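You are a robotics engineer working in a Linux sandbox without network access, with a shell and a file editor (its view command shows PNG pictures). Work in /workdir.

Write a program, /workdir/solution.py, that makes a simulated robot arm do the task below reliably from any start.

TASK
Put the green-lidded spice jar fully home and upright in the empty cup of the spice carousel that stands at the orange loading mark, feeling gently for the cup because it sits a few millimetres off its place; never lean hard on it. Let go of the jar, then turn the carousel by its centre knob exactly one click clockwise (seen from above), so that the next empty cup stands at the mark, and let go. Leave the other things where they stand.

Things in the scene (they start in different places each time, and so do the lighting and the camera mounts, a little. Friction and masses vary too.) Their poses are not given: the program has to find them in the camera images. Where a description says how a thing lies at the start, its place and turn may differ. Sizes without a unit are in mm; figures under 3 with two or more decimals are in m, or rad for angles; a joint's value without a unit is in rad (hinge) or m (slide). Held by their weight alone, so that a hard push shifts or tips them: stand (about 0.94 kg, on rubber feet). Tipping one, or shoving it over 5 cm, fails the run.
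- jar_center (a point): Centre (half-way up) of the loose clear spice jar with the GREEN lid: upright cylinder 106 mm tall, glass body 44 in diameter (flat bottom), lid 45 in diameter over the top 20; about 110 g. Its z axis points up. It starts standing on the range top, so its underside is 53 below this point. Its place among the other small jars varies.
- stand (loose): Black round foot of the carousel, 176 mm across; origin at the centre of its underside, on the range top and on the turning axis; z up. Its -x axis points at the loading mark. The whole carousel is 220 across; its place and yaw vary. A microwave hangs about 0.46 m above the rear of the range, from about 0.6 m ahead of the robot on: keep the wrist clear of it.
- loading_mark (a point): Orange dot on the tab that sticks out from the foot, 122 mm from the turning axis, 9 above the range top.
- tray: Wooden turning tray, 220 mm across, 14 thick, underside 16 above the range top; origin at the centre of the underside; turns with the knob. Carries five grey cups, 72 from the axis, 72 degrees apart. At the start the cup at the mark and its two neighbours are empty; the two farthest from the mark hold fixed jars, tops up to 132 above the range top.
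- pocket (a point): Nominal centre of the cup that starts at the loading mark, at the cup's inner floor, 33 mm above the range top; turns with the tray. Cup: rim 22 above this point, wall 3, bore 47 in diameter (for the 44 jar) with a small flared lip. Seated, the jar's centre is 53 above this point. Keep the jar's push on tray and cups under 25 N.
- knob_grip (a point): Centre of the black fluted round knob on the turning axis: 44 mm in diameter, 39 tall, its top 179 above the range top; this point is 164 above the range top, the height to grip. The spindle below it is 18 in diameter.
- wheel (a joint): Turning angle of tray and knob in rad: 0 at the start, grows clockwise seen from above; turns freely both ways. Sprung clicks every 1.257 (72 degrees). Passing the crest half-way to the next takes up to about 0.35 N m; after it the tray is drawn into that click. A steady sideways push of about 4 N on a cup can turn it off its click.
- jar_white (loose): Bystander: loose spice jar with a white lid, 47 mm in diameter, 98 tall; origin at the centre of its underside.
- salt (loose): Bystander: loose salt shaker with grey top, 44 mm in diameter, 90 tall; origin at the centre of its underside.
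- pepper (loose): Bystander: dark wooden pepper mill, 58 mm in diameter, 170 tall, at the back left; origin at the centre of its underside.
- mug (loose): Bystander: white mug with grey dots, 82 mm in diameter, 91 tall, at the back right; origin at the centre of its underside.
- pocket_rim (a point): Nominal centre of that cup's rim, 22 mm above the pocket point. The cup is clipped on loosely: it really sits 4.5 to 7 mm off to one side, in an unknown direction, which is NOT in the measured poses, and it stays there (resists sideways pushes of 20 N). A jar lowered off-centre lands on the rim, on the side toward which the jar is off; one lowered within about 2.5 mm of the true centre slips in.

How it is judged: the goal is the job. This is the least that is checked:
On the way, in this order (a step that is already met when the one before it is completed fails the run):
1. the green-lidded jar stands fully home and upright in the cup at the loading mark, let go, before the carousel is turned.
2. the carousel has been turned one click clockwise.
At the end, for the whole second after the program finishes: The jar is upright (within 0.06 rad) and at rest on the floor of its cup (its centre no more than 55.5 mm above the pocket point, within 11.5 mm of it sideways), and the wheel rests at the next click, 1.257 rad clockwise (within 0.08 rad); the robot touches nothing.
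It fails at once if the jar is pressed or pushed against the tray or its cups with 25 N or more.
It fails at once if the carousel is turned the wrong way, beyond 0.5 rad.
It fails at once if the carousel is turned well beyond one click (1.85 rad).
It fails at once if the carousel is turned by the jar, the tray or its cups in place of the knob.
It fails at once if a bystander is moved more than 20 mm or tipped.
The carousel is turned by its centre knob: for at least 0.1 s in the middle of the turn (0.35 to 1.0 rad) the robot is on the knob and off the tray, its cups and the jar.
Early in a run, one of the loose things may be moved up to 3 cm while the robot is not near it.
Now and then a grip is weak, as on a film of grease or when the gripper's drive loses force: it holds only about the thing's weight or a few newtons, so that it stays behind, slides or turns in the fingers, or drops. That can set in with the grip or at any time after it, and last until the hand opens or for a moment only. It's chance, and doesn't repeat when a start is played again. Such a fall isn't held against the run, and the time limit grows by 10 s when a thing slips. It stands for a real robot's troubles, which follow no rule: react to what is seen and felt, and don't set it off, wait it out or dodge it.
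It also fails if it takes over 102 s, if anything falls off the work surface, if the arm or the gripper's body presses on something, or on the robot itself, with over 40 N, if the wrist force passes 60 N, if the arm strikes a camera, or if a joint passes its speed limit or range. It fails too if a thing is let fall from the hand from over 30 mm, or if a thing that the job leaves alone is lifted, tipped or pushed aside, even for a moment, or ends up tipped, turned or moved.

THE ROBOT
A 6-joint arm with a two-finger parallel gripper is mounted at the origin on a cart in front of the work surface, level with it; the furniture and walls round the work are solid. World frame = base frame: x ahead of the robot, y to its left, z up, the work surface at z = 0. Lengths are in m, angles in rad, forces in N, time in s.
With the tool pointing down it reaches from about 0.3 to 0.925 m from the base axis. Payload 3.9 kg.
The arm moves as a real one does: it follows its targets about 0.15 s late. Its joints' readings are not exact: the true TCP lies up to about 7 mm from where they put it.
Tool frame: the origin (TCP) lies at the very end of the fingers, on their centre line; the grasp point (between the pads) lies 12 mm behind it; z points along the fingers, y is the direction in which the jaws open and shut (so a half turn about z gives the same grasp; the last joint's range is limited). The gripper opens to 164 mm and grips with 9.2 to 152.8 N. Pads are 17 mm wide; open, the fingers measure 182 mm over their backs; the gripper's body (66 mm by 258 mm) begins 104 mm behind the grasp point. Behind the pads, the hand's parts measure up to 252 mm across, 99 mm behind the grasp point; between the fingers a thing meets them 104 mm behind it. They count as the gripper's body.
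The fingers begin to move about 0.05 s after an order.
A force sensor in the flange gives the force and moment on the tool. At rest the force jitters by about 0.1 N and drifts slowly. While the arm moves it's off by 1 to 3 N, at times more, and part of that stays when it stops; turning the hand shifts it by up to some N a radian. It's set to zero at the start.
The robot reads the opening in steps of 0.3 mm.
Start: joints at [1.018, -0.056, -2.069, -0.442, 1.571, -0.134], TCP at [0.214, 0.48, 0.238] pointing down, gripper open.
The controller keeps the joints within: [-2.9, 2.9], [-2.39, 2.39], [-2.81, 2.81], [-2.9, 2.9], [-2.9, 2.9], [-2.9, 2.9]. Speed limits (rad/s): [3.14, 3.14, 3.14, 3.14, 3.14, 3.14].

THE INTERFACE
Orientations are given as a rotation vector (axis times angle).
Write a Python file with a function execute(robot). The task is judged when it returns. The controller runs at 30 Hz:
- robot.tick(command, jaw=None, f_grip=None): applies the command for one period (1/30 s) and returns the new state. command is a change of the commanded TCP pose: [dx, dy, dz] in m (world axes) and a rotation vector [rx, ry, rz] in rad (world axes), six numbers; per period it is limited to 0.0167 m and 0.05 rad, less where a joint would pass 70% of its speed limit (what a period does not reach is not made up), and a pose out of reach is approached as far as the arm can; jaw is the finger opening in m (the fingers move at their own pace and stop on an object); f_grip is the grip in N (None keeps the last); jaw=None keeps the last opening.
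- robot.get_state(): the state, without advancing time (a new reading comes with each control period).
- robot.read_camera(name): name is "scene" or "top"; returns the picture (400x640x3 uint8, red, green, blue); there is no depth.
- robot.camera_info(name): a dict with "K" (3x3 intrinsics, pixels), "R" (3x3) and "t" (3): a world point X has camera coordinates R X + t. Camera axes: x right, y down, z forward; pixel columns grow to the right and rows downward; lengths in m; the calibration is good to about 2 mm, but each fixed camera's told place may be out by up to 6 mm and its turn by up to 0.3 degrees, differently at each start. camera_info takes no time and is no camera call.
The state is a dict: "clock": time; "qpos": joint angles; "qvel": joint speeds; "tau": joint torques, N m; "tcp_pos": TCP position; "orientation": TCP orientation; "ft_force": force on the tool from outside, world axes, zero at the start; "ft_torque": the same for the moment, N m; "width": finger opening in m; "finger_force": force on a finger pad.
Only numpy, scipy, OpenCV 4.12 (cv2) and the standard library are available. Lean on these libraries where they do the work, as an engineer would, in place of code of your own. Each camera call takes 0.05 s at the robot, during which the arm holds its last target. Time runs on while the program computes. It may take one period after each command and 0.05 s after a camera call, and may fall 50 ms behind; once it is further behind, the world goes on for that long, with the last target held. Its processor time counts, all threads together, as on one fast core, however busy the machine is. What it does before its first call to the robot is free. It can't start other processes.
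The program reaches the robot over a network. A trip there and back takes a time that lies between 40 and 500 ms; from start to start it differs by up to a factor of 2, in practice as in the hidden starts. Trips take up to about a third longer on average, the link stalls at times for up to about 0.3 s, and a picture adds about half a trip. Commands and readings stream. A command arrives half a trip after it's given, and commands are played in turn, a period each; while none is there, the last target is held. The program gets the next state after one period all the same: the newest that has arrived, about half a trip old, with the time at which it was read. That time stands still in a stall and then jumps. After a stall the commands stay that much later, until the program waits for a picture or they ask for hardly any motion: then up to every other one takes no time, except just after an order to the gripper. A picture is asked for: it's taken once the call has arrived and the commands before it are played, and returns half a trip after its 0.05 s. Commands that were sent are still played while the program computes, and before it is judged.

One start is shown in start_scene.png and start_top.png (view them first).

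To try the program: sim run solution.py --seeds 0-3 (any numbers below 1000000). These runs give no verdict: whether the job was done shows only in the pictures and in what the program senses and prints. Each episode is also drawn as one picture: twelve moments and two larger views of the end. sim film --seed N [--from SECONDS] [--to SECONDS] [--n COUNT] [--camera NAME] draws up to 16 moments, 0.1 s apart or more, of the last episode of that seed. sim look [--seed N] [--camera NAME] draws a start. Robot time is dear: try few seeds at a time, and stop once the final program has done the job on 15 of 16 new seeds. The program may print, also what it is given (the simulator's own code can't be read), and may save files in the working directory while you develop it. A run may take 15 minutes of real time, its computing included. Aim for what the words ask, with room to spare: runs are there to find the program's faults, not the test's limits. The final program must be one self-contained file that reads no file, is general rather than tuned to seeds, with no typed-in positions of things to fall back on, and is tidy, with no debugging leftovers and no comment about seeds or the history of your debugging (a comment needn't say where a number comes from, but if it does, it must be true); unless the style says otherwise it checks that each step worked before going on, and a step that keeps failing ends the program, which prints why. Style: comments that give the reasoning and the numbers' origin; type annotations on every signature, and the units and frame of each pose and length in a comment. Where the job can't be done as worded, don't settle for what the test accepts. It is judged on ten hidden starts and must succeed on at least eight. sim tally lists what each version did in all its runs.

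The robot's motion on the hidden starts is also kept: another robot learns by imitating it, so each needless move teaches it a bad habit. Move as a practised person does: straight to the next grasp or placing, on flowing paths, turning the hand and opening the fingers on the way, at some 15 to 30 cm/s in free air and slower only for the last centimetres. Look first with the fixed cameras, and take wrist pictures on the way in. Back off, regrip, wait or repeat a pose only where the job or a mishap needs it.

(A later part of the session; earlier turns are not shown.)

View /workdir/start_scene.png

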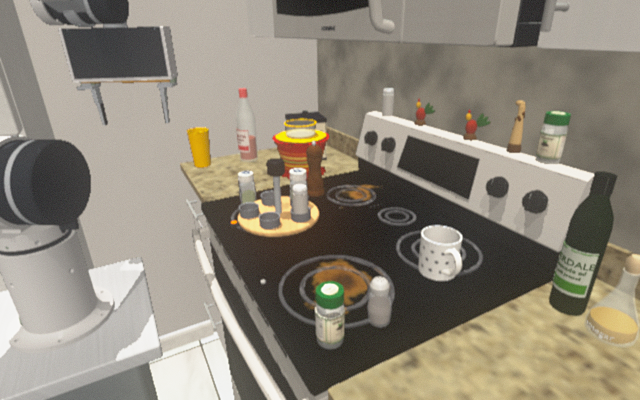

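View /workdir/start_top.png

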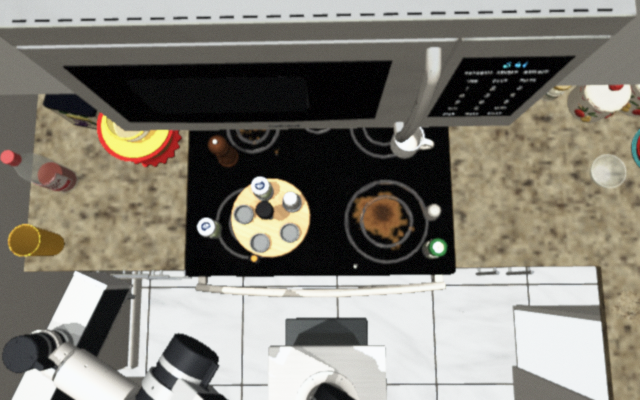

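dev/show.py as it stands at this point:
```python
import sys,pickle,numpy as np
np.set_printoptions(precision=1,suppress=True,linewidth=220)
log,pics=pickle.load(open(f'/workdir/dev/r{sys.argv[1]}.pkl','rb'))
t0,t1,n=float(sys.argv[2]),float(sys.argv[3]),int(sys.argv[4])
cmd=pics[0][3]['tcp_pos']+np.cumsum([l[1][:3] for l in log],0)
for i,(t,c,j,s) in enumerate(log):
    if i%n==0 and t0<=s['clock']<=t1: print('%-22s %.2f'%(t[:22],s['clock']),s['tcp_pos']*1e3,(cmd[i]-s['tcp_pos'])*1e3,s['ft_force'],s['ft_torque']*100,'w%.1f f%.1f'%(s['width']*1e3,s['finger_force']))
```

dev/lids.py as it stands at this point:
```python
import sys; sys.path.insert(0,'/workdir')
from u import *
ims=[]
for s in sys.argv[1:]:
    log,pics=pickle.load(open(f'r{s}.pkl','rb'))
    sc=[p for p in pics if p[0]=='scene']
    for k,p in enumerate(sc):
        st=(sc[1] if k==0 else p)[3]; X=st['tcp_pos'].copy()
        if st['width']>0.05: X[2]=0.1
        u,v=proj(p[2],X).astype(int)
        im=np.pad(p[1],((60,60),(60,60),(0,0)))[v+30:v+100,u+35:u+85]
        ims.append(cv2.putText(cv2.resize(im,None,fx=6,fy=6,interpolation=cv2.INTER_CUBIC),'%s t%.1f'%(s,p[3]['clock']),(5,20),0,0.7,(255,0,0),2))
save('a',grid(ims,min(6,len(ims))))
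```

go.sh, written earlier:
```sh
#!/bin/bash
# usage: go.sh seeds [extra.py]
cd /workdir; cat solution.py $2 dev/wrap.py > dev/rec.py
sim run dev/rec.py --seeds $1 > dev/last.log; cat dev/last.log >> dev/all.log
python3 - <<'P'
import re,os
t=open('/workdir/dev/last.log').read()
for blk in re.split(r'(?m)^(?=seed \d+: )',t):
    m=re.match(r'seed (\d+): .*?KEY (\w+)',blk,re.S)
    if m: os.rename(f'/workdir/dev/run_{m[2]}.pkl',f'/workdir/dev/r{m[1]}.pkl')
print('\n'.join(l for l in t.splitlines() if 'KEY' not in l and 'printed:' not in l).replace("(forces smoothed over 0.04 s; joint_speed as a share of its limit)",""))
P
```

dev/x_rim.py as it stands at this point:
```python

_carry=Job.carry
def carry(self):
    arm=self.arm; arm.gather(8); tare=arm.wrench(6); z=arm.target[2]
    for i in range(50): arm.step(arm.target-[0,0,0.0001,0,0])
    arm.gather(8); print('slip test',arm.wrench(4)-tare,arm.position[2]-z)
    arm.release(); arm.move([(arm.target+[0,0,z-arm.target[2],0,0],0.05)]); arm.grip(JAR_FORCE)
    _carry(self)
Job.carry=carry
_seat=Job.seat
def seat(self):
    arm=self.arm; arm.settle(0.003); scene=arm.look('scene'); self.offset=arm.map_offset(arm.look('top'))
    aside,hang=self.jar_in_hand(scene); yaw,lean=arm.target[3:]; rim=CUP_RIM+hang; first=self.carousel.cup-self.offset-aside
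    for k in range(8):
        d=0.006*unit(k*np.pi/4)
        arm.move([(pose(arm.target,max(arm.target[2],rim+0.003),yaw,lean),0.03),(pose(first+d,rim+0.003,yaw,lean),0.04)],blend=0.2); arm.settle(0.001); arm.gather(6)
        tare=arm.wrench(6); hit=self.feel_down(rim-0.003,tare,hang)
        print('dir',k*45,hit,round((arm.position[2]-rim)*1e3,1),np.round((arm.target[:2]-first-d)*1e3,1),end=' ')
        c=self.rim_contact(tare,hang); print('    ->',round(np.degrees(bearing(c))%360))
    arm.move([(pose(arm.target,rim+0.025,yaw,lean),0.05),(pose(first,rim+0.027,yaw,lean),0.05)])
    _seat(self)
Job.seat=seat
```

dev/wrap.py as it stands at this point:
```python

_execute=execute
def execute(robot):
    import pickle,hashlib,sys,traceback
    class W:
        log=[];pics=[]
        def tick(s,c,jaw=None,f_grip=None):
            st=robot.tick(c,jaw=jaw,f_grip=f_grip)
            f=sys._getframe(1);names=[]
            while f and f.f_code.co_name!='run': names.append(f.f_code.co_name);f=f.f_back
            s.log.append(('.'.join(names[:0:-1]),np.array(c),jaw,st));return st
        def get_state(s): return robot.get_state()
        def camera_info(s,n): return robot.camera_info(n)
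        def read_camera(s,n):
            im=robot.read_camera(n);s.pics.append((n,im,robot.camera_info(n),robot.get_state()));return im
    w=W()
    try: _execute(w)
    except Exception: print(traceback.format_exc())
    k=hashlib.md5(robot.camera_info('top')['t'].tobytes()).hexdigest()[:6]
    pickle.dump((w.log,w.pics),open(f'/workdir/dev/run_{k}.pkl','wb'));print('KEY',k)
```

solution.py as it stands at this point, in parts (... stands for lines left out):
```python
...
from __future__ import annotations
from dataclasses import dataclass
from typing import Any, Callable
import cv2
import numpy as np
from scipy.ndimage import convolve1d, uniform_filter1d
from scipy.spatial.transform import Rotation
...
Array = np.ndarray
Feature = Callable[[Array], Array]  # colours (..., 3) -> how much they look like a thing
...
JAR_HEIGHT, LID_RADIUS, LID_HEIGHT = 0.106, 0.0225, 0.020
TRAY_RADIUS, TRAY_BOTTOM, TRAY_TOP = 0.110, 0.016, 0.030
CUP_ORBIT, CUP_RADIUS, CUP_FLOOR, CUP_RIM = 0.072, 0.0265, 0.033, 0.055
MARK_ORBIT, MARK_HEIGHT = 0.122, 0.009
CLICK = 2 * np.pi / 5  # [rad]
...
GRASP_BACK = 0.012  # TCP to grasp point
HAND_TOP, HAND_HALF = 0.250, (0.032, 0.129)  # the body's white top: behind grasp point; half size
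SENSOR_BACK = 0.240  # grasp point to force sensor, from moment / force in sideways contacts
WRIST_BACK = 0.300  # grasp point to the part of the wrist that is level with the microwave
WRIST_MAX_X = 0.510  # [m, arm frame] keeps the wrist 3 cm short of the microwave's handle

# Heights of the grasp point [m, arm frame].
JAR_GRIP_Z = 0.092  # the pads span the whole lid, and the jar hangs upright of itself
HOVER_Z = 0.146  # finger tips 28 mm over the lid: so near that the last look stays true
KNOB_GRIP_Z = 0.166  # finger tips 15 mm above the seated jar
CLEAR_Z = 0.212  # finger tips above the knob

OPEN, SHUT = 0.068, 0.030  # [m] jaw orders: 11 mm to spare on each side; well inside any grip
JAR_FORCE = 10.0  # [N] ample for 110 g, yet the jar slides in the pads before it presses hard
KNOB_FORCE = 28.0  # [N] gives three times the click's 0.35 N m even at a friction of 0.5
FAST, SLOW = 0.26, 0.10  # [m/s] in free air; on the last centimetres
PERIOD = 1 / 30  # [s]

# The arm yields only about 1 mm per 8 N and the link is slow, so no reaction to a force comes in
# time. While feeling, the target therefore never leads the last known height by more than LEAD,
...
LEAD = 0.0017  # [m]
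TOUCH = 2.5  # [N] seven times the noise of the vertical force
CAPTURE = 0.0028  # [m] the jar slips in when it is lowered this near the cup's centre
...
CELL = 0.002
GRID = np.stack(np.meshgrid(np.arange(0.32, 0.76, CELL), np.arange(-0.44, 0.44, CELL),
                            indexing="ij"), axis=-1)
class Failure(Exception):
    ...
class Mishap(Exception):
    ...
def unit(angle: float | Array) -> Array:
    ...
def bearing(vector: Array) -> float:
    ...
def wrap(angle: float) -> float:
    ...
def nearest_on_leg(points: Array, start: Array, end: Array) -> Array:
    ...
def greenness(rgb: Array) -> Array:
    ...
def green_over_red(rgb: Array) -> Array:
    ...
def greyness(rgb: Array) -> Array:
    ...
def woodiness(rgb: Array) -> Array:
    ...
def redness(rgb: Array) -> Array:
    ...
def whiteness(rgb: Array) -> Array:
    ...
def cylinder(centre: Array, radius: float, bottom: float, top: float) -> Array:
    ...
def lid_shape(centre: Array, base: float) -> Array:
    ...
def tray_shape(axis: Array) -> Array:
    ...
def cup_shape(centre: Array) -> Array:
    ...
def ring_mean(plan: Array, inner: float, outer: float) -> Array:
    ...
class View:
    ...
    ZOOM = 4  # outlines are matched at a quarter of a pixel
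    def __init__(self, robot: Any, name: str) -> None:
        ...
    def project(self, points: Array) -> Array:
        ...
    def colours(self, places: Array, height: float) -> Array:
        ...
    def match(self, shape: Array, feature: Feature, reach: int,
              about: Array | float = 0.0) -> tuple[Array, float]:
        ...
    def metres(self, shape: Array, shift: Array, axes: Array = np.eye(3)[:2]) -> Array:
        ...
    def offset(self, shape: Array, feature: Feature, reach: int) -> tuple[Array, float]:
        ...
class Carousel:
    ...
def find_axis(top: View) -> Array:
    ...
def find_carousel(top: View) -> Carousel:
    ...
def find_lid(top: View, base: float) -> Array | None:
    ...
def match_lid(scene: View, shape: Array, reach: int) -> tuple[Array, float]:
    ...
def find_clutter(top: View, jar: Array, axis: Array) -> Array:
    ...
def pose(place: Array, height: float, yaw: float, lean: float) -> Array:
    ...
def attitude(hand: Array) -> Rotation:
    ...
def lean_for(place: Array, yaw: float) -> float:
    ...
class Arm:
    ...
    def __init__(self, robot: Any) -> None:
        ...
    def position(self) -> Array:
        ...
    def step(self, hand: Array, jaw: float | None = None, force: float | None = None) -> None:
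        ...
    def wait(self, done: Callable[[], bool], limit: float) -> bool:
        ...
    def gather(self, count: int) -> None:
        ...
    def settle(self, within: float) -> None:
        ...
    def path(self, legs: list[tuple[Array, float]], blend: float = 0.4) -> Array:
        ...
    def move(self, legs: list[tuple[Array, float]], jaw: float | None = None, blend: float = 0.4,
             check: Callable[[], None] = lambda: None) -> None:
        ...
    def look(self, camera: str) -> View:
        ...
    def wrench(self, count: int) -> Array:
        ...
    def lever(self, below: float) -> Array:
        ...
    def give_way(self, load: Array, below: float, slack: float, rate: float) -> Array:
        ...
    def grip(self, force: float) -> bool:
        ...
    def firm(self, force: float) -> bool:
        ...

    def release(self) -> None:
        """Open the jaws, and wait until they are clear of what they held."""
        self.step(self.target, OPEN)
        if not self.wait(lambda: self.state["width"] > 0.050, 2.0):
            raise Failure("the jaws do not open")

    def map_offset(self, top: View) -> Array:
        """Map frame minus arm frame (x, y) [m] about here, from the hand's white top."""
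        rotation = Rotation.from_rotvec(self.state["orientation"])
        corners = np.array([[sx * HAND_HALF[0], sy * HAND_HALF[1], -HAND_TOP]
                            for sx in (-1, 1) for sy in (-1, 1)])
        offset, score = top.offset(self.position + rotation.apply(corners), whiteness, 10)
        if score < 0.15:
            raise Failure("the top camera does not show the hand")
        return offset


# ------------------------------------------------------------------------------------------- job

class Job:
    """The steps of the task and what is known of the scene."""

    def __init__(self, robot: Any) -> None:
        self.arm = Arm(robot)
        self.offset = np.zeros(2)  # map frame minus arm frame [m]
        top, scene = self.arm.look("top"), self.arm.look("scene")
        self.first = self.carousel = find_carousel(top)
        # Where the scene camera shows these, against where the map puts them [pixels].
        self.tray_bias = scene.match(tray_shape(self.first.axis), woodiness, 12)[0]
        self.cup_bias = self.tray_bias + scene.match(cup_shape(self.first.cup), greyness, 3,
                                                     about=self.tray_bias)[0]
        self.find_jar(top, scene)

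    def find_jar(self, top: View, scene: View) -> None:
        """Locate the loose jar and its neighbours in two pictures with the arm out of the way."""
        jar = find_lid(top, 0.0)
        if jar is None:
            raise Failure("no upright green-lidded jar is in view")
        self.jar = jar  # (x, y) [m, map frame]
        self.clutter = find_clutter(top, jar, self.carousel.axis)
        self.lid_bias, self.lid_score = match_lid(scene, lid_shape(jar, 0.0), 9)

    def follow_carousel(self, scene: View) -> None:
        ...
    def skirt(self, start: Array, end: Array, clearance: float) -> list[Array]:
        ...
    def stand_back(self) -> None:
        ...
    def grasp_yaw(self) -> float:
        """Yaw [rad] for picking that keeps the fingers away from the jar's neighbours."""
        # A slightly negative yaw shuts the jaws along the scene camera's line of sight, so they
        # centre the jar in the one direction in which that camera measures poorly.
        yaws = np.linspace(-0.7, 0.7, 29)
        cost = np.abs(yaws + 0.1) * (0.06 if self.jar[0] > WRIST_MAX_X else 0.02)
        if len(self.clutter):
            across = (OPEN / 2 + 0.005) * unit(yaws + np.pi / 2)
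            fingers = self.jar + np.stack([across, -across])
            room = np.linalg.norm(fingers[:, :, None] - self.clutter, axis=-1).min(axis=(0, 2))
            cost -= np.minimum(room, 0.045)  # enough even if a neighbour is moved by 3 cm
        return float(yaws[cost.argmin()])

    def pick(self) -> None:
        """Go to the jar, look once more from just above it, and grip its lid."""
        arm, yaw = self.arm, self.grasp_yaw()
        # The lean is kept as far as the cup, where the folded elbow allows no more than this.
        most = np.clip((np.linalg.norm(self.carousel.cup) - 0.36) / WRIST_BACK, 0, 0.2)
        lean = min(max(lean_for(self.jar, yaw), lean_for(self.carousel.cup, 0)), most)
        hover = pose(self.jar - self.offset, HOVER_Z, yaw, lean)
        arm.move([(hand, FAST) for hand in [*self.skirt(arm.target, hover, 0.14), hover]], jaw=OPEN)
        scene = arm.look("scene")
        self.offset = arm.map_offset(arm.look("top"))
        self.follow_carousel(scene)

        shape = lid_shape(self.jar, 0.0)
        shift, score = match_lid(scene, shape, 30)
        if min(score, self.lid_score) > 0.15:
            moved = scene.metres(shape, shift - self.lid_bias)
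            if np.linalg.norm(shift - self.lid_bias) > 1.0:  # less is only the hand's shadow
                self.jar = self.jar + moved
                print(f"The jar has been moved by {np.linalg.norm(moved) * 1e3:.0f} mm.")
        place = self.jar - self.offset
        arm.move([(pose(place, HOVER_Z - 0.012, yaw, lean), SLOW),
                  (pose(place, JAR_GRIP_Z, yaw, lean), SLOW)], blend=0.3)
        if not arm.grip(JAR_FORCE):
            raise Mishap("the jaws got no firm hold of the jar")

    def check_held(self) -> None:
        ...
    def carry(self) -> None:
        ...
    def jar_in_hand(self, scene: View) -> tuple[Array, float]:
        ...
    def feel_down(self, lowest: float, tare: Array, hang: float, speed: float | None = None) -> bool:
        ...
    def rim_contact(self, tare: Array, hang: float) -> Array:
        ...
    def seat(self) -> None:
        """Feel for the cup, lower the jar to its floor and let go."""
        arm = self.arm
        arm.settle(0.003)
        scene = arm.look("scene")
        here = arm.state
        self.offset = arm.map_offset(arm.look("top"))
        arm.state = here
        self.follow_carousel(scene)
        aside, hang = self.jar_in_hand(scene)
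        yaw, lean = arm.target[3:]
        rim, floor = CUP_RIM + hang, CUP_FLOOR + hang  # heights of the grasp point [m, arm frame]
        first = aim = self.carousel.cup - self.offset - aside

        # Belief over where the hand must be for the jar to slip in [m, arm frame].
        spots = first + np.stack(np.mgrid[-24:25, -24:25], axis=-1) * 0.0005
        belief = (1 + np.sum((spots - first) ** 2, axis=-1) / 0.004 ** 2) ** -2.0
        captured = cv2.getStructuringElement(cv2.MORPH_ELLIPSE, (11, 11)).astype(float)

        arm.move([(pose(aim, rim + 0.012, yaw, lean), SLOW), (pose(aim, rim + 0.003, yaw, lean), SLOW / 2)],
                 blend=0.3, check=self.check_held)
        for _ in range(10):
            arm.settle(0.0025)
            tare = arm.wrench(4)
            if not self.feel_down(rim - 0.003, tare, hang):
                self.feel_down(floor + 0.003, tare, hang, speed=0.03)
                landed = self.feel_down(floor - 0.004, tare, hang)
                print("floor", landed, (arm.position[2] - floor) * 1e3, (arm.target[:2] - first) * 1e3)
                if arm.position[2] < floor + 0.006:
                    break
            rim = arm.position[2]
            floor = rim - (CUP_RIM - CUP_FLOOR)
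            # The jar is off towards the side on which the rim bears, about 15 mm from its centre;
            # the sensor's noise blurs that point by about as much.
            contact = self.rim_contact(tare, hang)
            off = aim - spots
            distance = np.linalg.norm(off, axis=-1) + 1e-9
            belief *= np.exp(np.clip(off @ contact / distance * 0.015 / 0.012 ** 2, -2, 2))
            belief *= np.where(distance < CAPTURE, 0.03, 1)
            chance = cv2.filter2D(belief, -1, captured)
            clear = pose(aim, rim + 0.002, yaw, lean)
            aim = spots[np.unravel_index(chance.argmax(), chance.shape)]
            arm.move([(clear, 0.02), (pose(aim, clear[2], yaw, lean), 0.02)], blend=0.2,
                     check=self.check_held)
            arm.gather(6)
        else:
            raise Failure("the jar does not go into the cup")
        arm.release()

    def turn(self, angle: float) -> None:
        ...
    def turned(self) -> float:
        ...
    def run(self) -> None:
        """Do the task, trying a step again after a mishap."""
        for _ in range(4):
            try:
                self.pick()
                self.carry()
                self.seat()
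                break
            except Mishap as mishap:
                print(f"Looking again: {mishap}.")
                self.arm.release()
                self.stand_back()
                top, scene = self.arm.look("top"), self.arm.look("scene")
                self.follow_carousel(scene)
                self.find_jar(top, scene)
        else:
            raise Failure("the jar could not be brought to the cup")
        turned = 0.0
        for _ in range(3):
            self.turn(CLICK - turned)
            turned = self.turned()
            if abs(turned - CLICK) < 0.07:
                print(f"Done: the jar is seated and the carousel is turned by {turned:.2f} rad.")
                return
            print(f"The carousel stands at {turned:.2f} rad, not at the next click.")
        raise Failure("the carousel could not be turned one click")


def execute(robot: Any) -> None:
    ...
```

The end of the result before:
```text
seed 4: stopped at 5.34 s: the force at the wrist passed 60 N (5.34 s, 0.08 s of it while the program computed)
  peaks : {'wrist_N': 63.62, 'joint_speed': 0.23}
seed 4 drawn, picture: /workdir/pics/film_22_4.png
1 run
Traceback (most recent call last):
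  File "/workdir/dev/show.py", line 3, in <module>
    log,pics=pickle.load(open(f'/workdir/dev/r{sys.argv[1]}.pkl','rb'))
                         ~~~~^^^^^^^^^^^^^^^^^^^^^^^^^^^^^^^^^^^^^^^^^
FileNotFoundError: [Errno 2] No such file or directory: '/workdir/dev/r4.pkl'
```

```bash
cd /workdir; sim film --seed 4 --from 3.6 --to 5.4 --n 12; cat dev/last.log
```

```text
picture: /workdir/pics/part_0_4.png
seed 4: stopped at 5.34 s: the force at the wrist passed 60 N (5.34 s, 0.08 s of it while the program computed)
  peaks (forces smoothed over 0.04 s; joint_speed as a share of its limit): {'wrist_N': 63.62, 'joint_speed': 0.23}
seed 4 drawn, picture: /workdir/pics/film_22_4.png
1 run
```

View /workdir/pics/part_0_4.png

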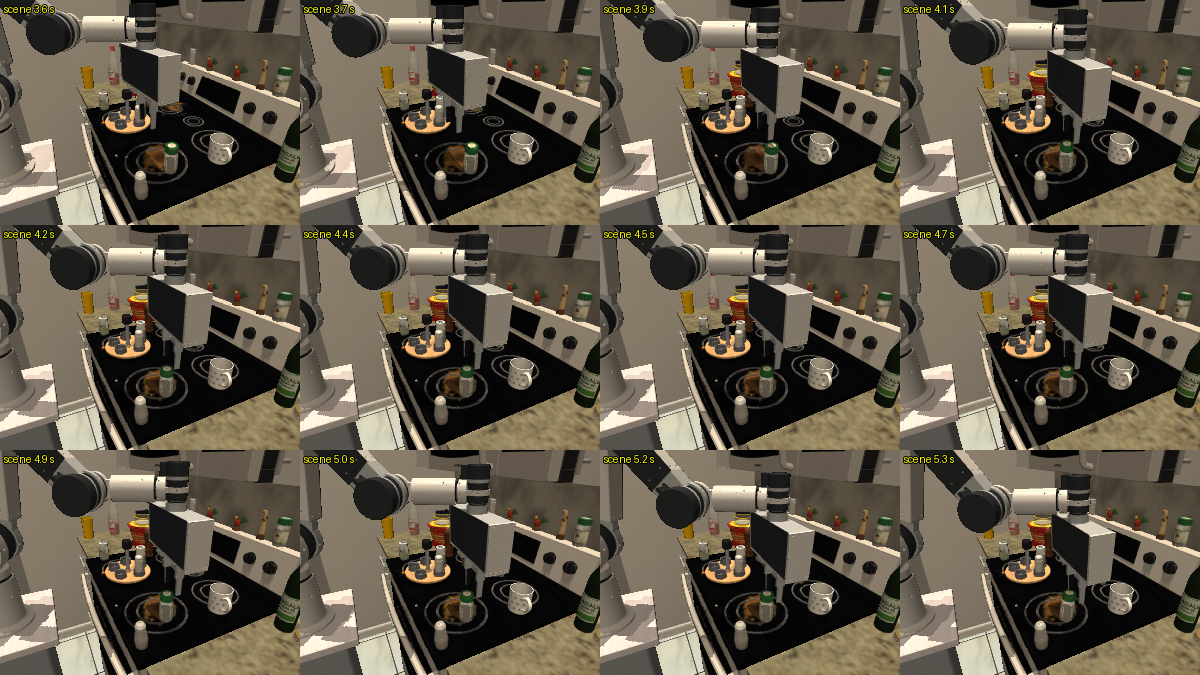

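```bash
cd /workdir; sim film --seed 4 --from 3.4 --to 4.9 --n 16; python3 - <<'E'
import cv2,numpy as np,glob,os
f=max(glob.glob('/workdir/pics/part_*_4.png'),key=os.path.getmtime);im=cv2.imread(f);print(im.shape)
t=[im[r*225:(r+1)*225,c*300:(c+1)*300] for r in range(4) for c in range(4)]
for k,x in enumerate(t):
    x=x.astype(int);g=(x[...,1]-np.maximum(x[...,0],x[...,2])>15);g[:130]=0;g[:,220:]=0;ys,xs=np.nonzero(g);print('%.1f'%(3.4+k*.1),xs.mean().round(1),ys.mean().round(1),len(xs))
o=[cv2.resize(x[95:185,130:210],None,fx=3,fy=3,interpolation=cv2.INTER_CUBIC) for x in t]
cv2.imwrite('/workdir/dev/a.png',np.vstack([np.hstack(o[:8]),np.hstack(o[8:])]))
E
```

View /workdir/dev/a.png

```text
picture: /workdir/pics/part_1_4.png
(900, 1200, 3)
3.4 171.1 148.6 125
3.5 171.1 148.6 123
3.6 171.1 148.6 123
3.7 171.1 148.6 122
3.8 171.2 148.7 121
3.9 171.2 148.7 120
4.0 171.1 148.9 116
4.1 166.2 146.9 116
4.2 166.2 146.9 116
4.3 166.2 146.9 116
4.4 166.2 146.9 116
4.5 166.2 146.9 116
4.6 166.2 146.9 116
4.7 166.2 146.9 116
4.8 166.2 146.9 116
4.9 166.2 146.9 116
```

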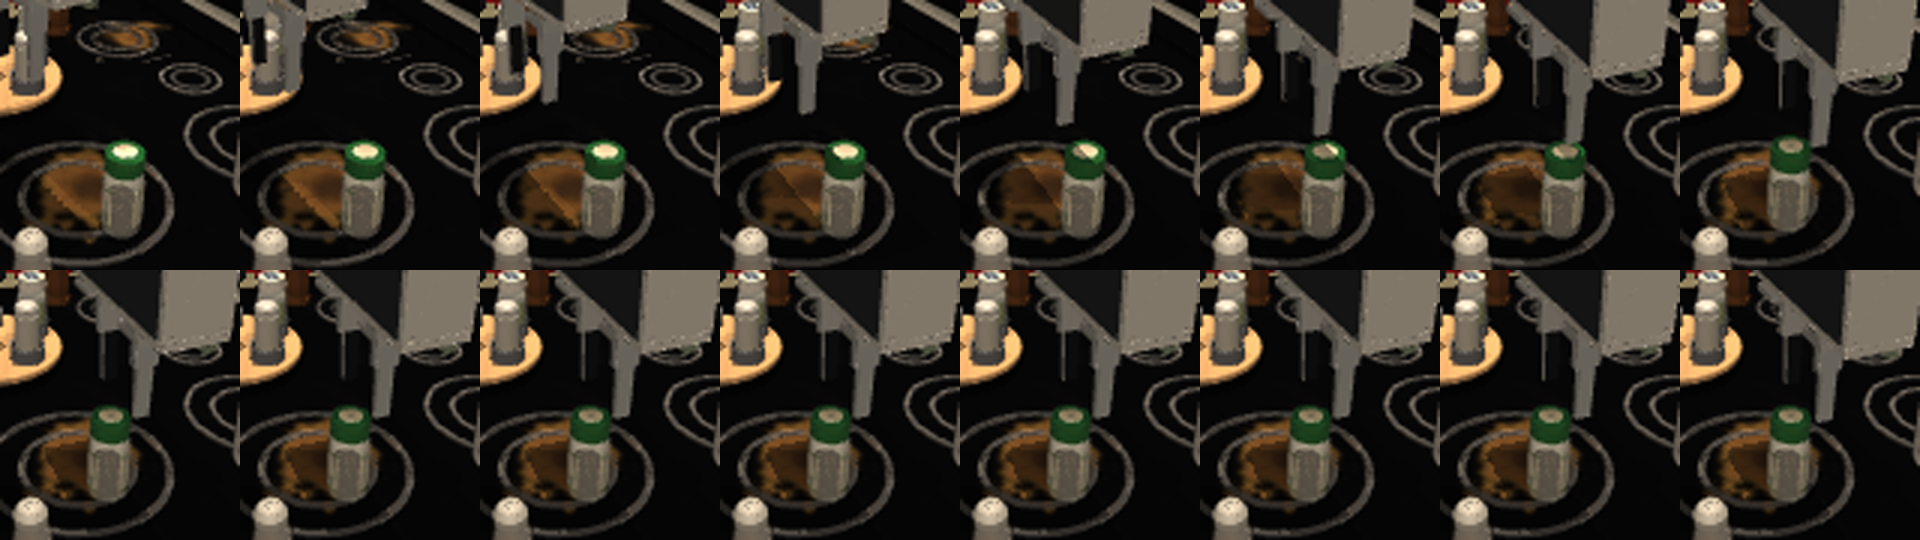

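```bash
cd /workdir; python3 - <<'E'
t=open('solution.py').read()
def rep(a,b,n=1):
    global t
    assert t.count(a)==n,(a,t.count(a)); t=t.replace(a,b)
rep('''HOVER_Z = 0.146  # finger tips 28 mm over the lid: so near that the last look stays true
''','''LOOK_Z = 0.110  # finger tips just beside the lid, which the scene camera still sees
HOVER_Z = 0.150  # finger tips well above the small jars
''')
rep('''JAR_FORCE = 10.0''','''WIDE = 0.118  # [m] passes the lid even if the jar was moved 3 cm and the hand is 6 mm off
JAR_FORCE = 10.0''')
rep('''        self.offset = np.zeros(2)  # map frame minus arm frame [m]
        top, scene = self.arm.look("top"), self.arm.look("scene")
''','''        top, scene = self.arm.look("top"), self.arm.look("scene")
        self.offset = np.zeros(2)  # map frame minus arm frame [m]
        self.locate_hand(top)
''')
i=t.index('    def map_offset(');j=t.index('# ------------------------------------------------------------------------------------------- job')
t=t[:i]+'''    def white_top(self) -> Array:
        """Corners (4, 3) of the white top of the hand's body, as last read [m, arm frame]."""
        corners = np.array([[sx * HAND_HALF[0], sy * HAND_HALF[1], -HAND_TOP]
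                            for sx in (-1, 1) for sy in (-1, 1)])
        return self.position + Rotation.from_rotvec(self.state["orientation"]).apply(corners)


'''+t[j:]
rep('''    def find_jar(self''','''    def locate_hand(self, top: View) -> None:
        """Measure the offset of the two frames about here; keep the last if the hand is hidden."""
        offset, score = top.offset(self.arm.white_top(), whiteness, 10)
        print("hand", np.round(offset * 1e3, 1), round(score, 2))
        if score > 0.1:
            self.offset = offset

    def find_jar(self''')
rep('''self.offset = arm.map_offset(arm.look("top"))''','''self.locate_hand(arm.look("top"))''',2)
rep("(OPEN / 2 + 0.005) * unit","(WIDE / 2 + 0.005) * unit")
rep('''        arm.move([(hand, FAST) for hand in [*self.skirt(arm.target, hover, 0.14), hover]], jaw=OPEN)
''','''        route = [(hand, FAST) for hand in [*self.skirt(arm.target, hover, 0.15), hover]]
        arm.move([*route, (pose(hover, LOOK_Z, yaw, lean), SLOW)], jaw=WIDE)
''')
rep('''        arm.move([(pose(place, HOVER_Z - 0.012, yaw, lean), SLOW),
                  (pose(place, JAR_GRIP_Z, yaw, lean), SLOW)], blend=0.3)
''','''        print("lid", np.round(shift - self.lid_bias, 1), round(score, 2))
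        # The jaws narrow as the hand centres itself, so neither finger meets the jar early.
        for hand in arm.path([(pose(place, JAR_GRIP_Z, yaw, lean), SLOW)], blend=0.3):
            arm.step(hand, min(OPEN + 2 * np.linalg.norm(arm.position[:2] - place), WIDE))
''')
open('solution.py','w').write(t)
E
sed -i "s/self.offset=arm.map_offset(arm.look('top'))/self.locate_hand(arm.look('top'))/" dev/x_rim.py
sed -i 's/^_execute=execute/_execute=execute\nimport functools;print=functools.partial(print,flush=True)/' dev/wrap.py
dev/go.sh 4 dev/x_rim.py; python3 dev/show.py 4 0 100 3 | grep -E "^(turn|carry )" | head -80; cd dev; python3 lids.py 4
```

```text
seed 4: ran (48.23 s, 0.15 s of it while the program computed)
  peaks : {'wrist_N': 20.9, 'joint_speed': 0.41}
    hand [-1.3  0. ] 0.19
    hand [-4.7  3.6] 0.36
    lid [-0.4  0.2] 0.76
    slip test [9.54406983e-02 2.92396004e+00 1.97808003e+01 7.69548332e-01
     1.74299681e-01 7.92667474e-03] -0.001869829308714488
    hand [-2.7  1.2] 0.36
    in hand 0.3 -5.1 score 0.29 offset [-2.6874919   1.16863531]
    dir 0 True -1.5 [0. 0.] rim [-1.319e+00 -2.800e-01  8.873e+00  1.080e-01  3.700e-01  7.000e-03] [ 8.5 22.8]
        -> 70
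    dir 45 True -1.5 [0. 0.] rim [-7.540e-01  6.610e-01  9.463e+00  8.300e-02  2.960e-01 -9.000e-03] [ -4.4 -14.8]
        -> 253
    dir 90 True -1.5 [-0.  0.] rim [-0.7    0.433  9.446  0.05   0.205 -0.018] [  3.3 -10.2]
        -> 288
    dir 135 True -1.5 [0. 0.] rim [ 6.310e-01 -6.700e-01  8.391e+00 -1.360e-01  2.000e-03 -9.000e-03] [-25.6  10.7]
        -> 157
    dir 180 True -1.5 [-0.  0.] rim [ 9.610e-01 -1.132e+00  8.342e+00 -2.340e-01 -1.260e-01  1.000e-03] [-23.7  17.8]
        -> 143
    dir 225 False -3.2 [0.1 0. ] rim [ 1.577 -0.528  1.552  0.07  -0.365  0.012] [-66.7  99.2]
        -> 124
    dir 270 False -3.1 [-0.   0.1] rim [-0.433  1.249  2.275  0.458  0.228  0.013] [-33.   14.7]
        -> 156
    dir 315 True -1.6 [ 0. -0.] rim [-7.560e-01 -1.670e-01  6.741e+00  1.000e-02  2.820e-01 -2.000e-03] [-4.   9.9]
        -> 112
    hand [-2.7  1.2] 0.34
    in hand 0.9 -5.1 score 0.29 offset [-2.70101307  1.24014423]
    floor True -1.2449902885561526 [-0.48934282 -0.79830959]
    Done: the jar is seated and the carousel is turned by 1.27 rad.
seed 4 drawn, picture: /workdir/pics/film_23_4.png
1 run
carry                  6.21 [ 509.  -241.2   80.2] [-0.1 -0.2 -0.5] [0.7 5.4 0.1] [25.1 -0.6 -4.5] w44.9 f10.0
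carry                  6.30 [ 509.1 -241.2   80.2] [-0.2 -0.1 -0.8] [0.5 5.3 0.7] [26.5  0.6 -5. ] w44.9 f10.0
carry                  6.40 [ 509.2 -241.3   80.2] [-0.3 -0.1 -1.1] [0.4 5.1 2.5] [32.6  5.8 -4.1] w44.9 f10.0
carry                  6.50 [ 509.4 -241.4   80.2] [-0.5  0.1 -1.4] [-0.1  5.9  4.4] [37.9 17.2 -4.1] w44.9 f10.0
carry                  6.60 [ 509.6 -241.5   80.2] [-0.7  0.2 -1.6] [-0.5  6.2  8.1] [46.6 30.5 -4.5] w44.9 f10.0
carry                  6.71 [ 509.8 -241.7   80.2] [-0.9  0.3 -1.9] [-1.   5.7 10.2] [48.3 40.  -4.6] w44.9 f10.0
carry                  6.80 [ 510.  -241.8   80.1] [-1.1  0.5 -2.2] [-0.9  6.3 12. ] [52.3 48.1 -5. ] w44.9 f10.0
carry                  6.89 [ 510.2 -242.    80.1] [-1.3  0.6 -2.5] [-1.1  6.5 14.1] [62.8 55.2 -4.2] w44.9 f10.0
carry                  7.00 [ 510.5 -242.1   80.1] [-1.6  0.7 -2.7] [-1.1  6.5 15.7] [74.2 61.2 -4.1] w44.9 f10.0
carry                  7.10 [ 510.7 -242.2   80.1] [-1.8  0.9 -3. ] [-1.7  6.6 18.1] [83.  66.4 -3.3] w44.9 f10.0
carry                  7.20 [ 510.9 -242.4   80. ] [-2.   1.  -3.2] [-1.4  6.4 18.5] [74.2 65.6 -2.9] w44.9 f10.0
carry                  7.30 [ 511.1 -242.5   79.9] [-2.2  1.1 -3.4] [-1.   7.6 20.7] [106.8  68.7  -2.8] w44.9 f10.1
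carry                  7.41 [ 511.2 -242.5   79.7] [-2.3  1.2 -3.6] [-0.9  8.  20.2] [106.9  56.7  -3.5] w44.9 f10.1
carry                  7.51 [ 511.2 -242.6   79.5] [-2.3  1.2 -3.6] [-1.2  8.3 20.5] [111.1  55.3  -3.8] w44.9 f10.0
carry                  7.60 [ 511.3 -242.6   79.2] [-2.4  1.2 -3.6] [-0.7  7.6 19.8] [96.7 44.7 -4.1] w44.9 f10.0
carry                  7.71 [ 511.4 -242.6   78.9] [-2.4  1.2 -3.7] [ 0.   7.8 20.1] [105.6  29.5  -3.7] w44.9 f10.0
turn.move              40.84 [429.8 156.2 115.3] [ 0.  -0.3 -0. ] [1.3 4.9 0.4] [14.1 -1.2 -4.4] w60.9 f0.0
turn.move              40.94 [429.8 156.2 115.3] [ 0.  -0.3  3.9] [1.8 4.8 0.6] [15.1 -3.4 -3.4] w67.0 f0.0
turn.move              41.05 [429.8 156.2 115.3] [ 0.1 -0.5 18.4] [1.7 4.9 0.7] [15.  -3.7 -4.3] w67.9 f0.0
turn.move              41.15 [428.9 156.  115.9] [ 1.5 -2.5 34.8] [ 0.3  5.4 -2. ] [15.7  2.4 -5.2] w67.9 f0.0
turn.move              41.25 [428.5 155.8 123.5] [ 3.2 -8.1 34. ] [ 2.   5.3 -2.3] [17.9 -3.1 -5.5] w67.9 f0.0
turn.move              41.33 [429.2 155.2 135.6] [  4.3 -15.2  22.4] [1.8 5.7 0.5] [22.5 -1.9 -6.6] w67.9 f0.0
turn.move              41.45 [430.8 151.5 150.6] [  4.5 -19.4   7.4] [1.5 5.9 1.7] [24.1 -2.  -5.7] w67.9 f0.0
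turn.move              41.55 [432.1 145.3 155.7] [  5.  -21.1   2.3] [0.6 5.3 1.2] [18.5 -1.  -4.3] w67.9 f0.0
turn.move              41.64 [433.4 138.4 156.9] [  5.5 -22.2   1.2] [-0.6  6.2  0.4] [15.1  1.6 -3.7] w67.9 f0.0
turn.move              41.75 [435.6 130.  157.5] [  5.1 -21.7   0.5] [-1.1  6.3  1.1] [15.6 -0.9 -3.7] w67.9 f0.0
turn.move              41.82 [437.1 124.8 157.9] [  5.5 -24.1   0.2] [ 0.1  6.1 -0.3] [16.3 -0.9 -3.7] w67.9 f0.0
turn.move              41.95 [440.  114.3 158.3] [  6.1 -17.9  -0.5] [0.5 4.1 1.1] [12.1  1.4 -2.6] w67.9 f0.0
turn.move              42.05 [441.7 106.8 158.3] [10.6 -8.5 -1. ] [-0.4  3.5  0.1] [10.5  0.7 -2.2] w67.9 f0.0
turn.move              42.15 [443.2 100.5 157.8] [17.   3.4 -1.2] [-0.8  0.9 -0.8] [-0.9  9.6 -0.3] w67.9 f0.0
turn.move              42.24 [446.4  98.1 157.2] [21.9 11.6 -1.3] [-0.3  0.8  0.4] [-1.9  8.4  0.9] w67.9 f0.0
turn.move              42.33 [452.3  99.4 156.8] [24.  16.1 -1.6] [-1.   1.1  0.8] [-2.5  5.8 -0.7] w67.9 f0.0
turn.move              42.44 [461.  104.4 156.4] [22.6 16.5 -1.9] [-0.5  1.8 -0.4] [4.7 1.3 0.5] w67.9 f0.0
turn.move              42.53 [468.5 109.7 155.8] [19.3 14.2 -1.7] [-0.3  3.2 -0.5] [ 8.9  1.8 -1.4] w67.9 f0.0
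turn.move              42.64 [477.1 116.  155.1] [11.7  8.6 -1.1] [0.3 1.1 0.7] [ 7.1 -2.1 -0.2] w67.9 f0.0
turn.settle.wait       42.74 [483.6 120.8 154.6] [ 5.2  3.8 -0.5] [0.8 2.4 0.2] [13.8 -5.9 -0.7] w67.9 f0.0
turn.grip              42.84 [487.2 123.5 154.2] [ 1.7  1.1 -0.2] [0.9 2.7 0.2] [12.  -4.3 -0.8] w67.9 f0.0
turn.grip.wait         42.92 [488.3 124.4 154.1] [ 0.6  0.3 -0.1] [-0.3  2.3  0.2] [ 9.9 -1.4 -0.3] w67.9 f0.0
turn.grip.wait         43.03 [488.7 124.7 154.1] [ 0.1 -0.1 -0.1] [ 0.1  2.  -0.1] [ 8.6  0.3 -1.4] w64.8 f0.0
turn.grip.wait         43.13 [488.8 124.7 154.2] [ 0.  -0.1 -0.1] [ 0.3  1.9 -0.3] [ 8.   1.  -1.2] w51.8 f0.0
turn                   43.24 [488.8 124.8 154.2] [ 0.  -0.2 -0.1] [-1.6  2.3  0.4] [13.3 39.1 -2. ] w43.8 f10.0
turn                   43.35 [488.8 124.8 154.2] [ 0.  -0.2 -0.1] [-1.5  2.3  0.9] [13.5 41.4 -1.4] w43.8 f10.0
turn                   43.44 [488.8 124.8 154.2] [-0.  -0.2 -0.1] [-1.7  1.9  0.9] [ 8.1 48.6 -1.8] w43.5 f28.0
turn                   43.54 [488.8 124.8 154.2] [-0.1 -0.2 -0.1] [-1.9  1.5  1.4] [ 7.2 57.   4.8] w43.5 f28.0
turn                   43.64 [488.9 124.9 154.2] [-0.1 -0.2 -0.1] [-2.1  1.8  1.5] [-2.3 48.5  7. ] w43.5 f28.0
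turn                   43.75 [488.9 124.8 154.2] [-0.2 -0.2 -0.1] [-0.3  1.1  0.5] [-15.5  24.1  15. ] w43.5 f28.0
turn                   43.84 [488.9 124.7 154.2] [-0.2 -0.1 -0.2] [ 1.   0.6 -1.5] [-26.  -12.6  23.1] w43.5 f28.0
turn                   43.92 [488.9 124.5 154.2] [-0.3  0.1 -0.2] [ 1.7  1.7 -2.1] [-35.8 -47.8  30.1] w43.5 f28.0
turn                   44.04 [489.  124.3 154.2] [-0.3  0.3 -0.2] [ 3.3  2.2 -3.5] [-56.5 -89.1  34.3] w43.5 f28.0
turn                   44.15 [489.  124.  154.2] [-0.2  0.4 -0.2] [ 5.1  0.6 -3.5] [ -81.1 -104.4   29.8] w43.5 f28.0
turn                   44.24 [489.1 123.8 154.2] [-0.2  0.5 -0.2] [ 3.4  0.4 -4.3] [-103.8  -99.    19.8] w43.5 f28.0
turn                   44.34 [489.1 123.6 154.2] [-0.1  0.6 -0.2] [ 2.   0.1 -1.2] [-130.6  -68.9    1.1] w43.5 f28.0
turn                   44.44 [489.2 123.4 154.2] [-0.1  0.6 -0.2] [ 0.1 -0.6 -0.4] [-161.6   -4.3  -14.4] w43.5 f28.0
turn                   44.54 [489.2 123.2 154.2] [-0.1  0.6 -0.1] [-2.1 -1.8  2.7] [-194.3   73.7  -24.7] w43.5 f28.0
turn                   44.64 [489.2 122.9 154.2] [-0.3  0.6 -0.1] [-4.2 -2.   3.6] [-218.   160.2  -28.2] w43.5 f28.0
turn                   44.74 [489.2 122.7 154.1] [-0.4  0.5 -0.1] [-7.6 -1.8  7.2] [-234.1  257.8  -25.4] w43.5 f28.0
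turn                   44.84 [489.2 122.5 154.1] [-0.7  0.5 -0.1] [-10.9  -0.8  11.3] [-239.4  351.8  -17.7] w43.5 f28.0
turn.gather.wait       44.92 [489.2 122.4 154.1] [-0.8  0.5 -0. ] [-12.9   0.7  14. ] [-222.3  410.   -13.3] w43.5 f28.0
turn.gather.wait       45.02 [489.1 122.3 154.1] [-0.8  0.6 -0.1] [-11.3   1.6  10.7] [-184.3  394.8   -8.2] w43.5 f28.1
turn.release.wait      45.14 [489.  122.3 154.1] [-0.7  0.6 -0.1] [-8.4  1.9  7.3] [-164.1  317.6   -4.8] w43.5 f28.0
turn.release.wait      45.25 [489.  122.2 154.2] [-0.6  0.6 -0.1] [-7.5  1.6  6. ] [-158.   285.9   -4.4] w43.5 f28.0
turn.release.wait      45.35 [489.  123.5 154.3] [-0.7 -0.6 -0.2] [1.8 5.8 0.1] [23.8 -4.3 -5.8] w50.4 f0.0
turn.move              45.43 [489.  123.5 154.3] [-1.1 -0.3 -0.1] [2.5 5.8 0.1] [18.1 -6.6 -6.6] w61.8 f0.0
turn.move              45.53 [488.9 123.4 154.3] [-6.4  4.   1.7] [2.6 5.7 0.6] [18.6 -5.2 -6.3] w67.3 f0.0
turn.move              45.64 [488.6 123.3 154.3] [-20.6  15.1   6.6] [2.4 5.7 0. ] [19.4 -8.2 -6.6] w67.9 f0.0
turn.move              45.74 [486.8 124.4 155.3] [-38.9  26.1  12. ] [ 4.6  4.4 -0.4] [  4.7 -24.3  -6.9] w67.9 f0.0
turn.move              45.84 [478.2 130.6 157.9] [-52.5  25.2  15.3] [4.1 3.1 0. ] [  5.5 -23.   -6.6] w67.9 f0.0
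turn.move              45.94 [462.9 141.4 163.1] [-60.5  14.8  15.6] [3.5 6.6 0.8] [ 22.4 -17.1  -7.7] w67.9 f0.0
turn.move              46.05 [441.4 151.3 169.8] [-62.5   4.6  14.4] [1.6 7.3 1.1] [ 34.1 -11.1  -8.1] w67.9 f0.0
turn.move              46.12 [424.9 154.6 174.2] [-69.5   0.8  15.4] [2.2 5.8 0.5] [26.9 -9.  -7.6] w67.9 f0.0
turn.move              46.25 [396.  156.  181.3] [-63.4  -1.   13.6] [0.4 5.5 0.3] [21.4 -3.9 -6.7] w67.9 f0.0
turn.move              46.35 [372.6 155.9 186.8] [-56.4  -1.1  11.8] [0.7 4.9 0. ] [18.2 -4.6 -5.6] w67.9 f0.0
turn.move              46.45 [349.4 155.6 192.2] [-38.9  -0.9   7.8] [ 1.1  6.4 -1.6] [16.   2.5 -4.9] w67.9 f0.0
turn.move              46.54 [330.7 155.2 196.4] [-20.7  -0.6   3.7] [-0.5  5.1  1.5] [14.8 16.3 -1.5] w67.9 f0.0
```

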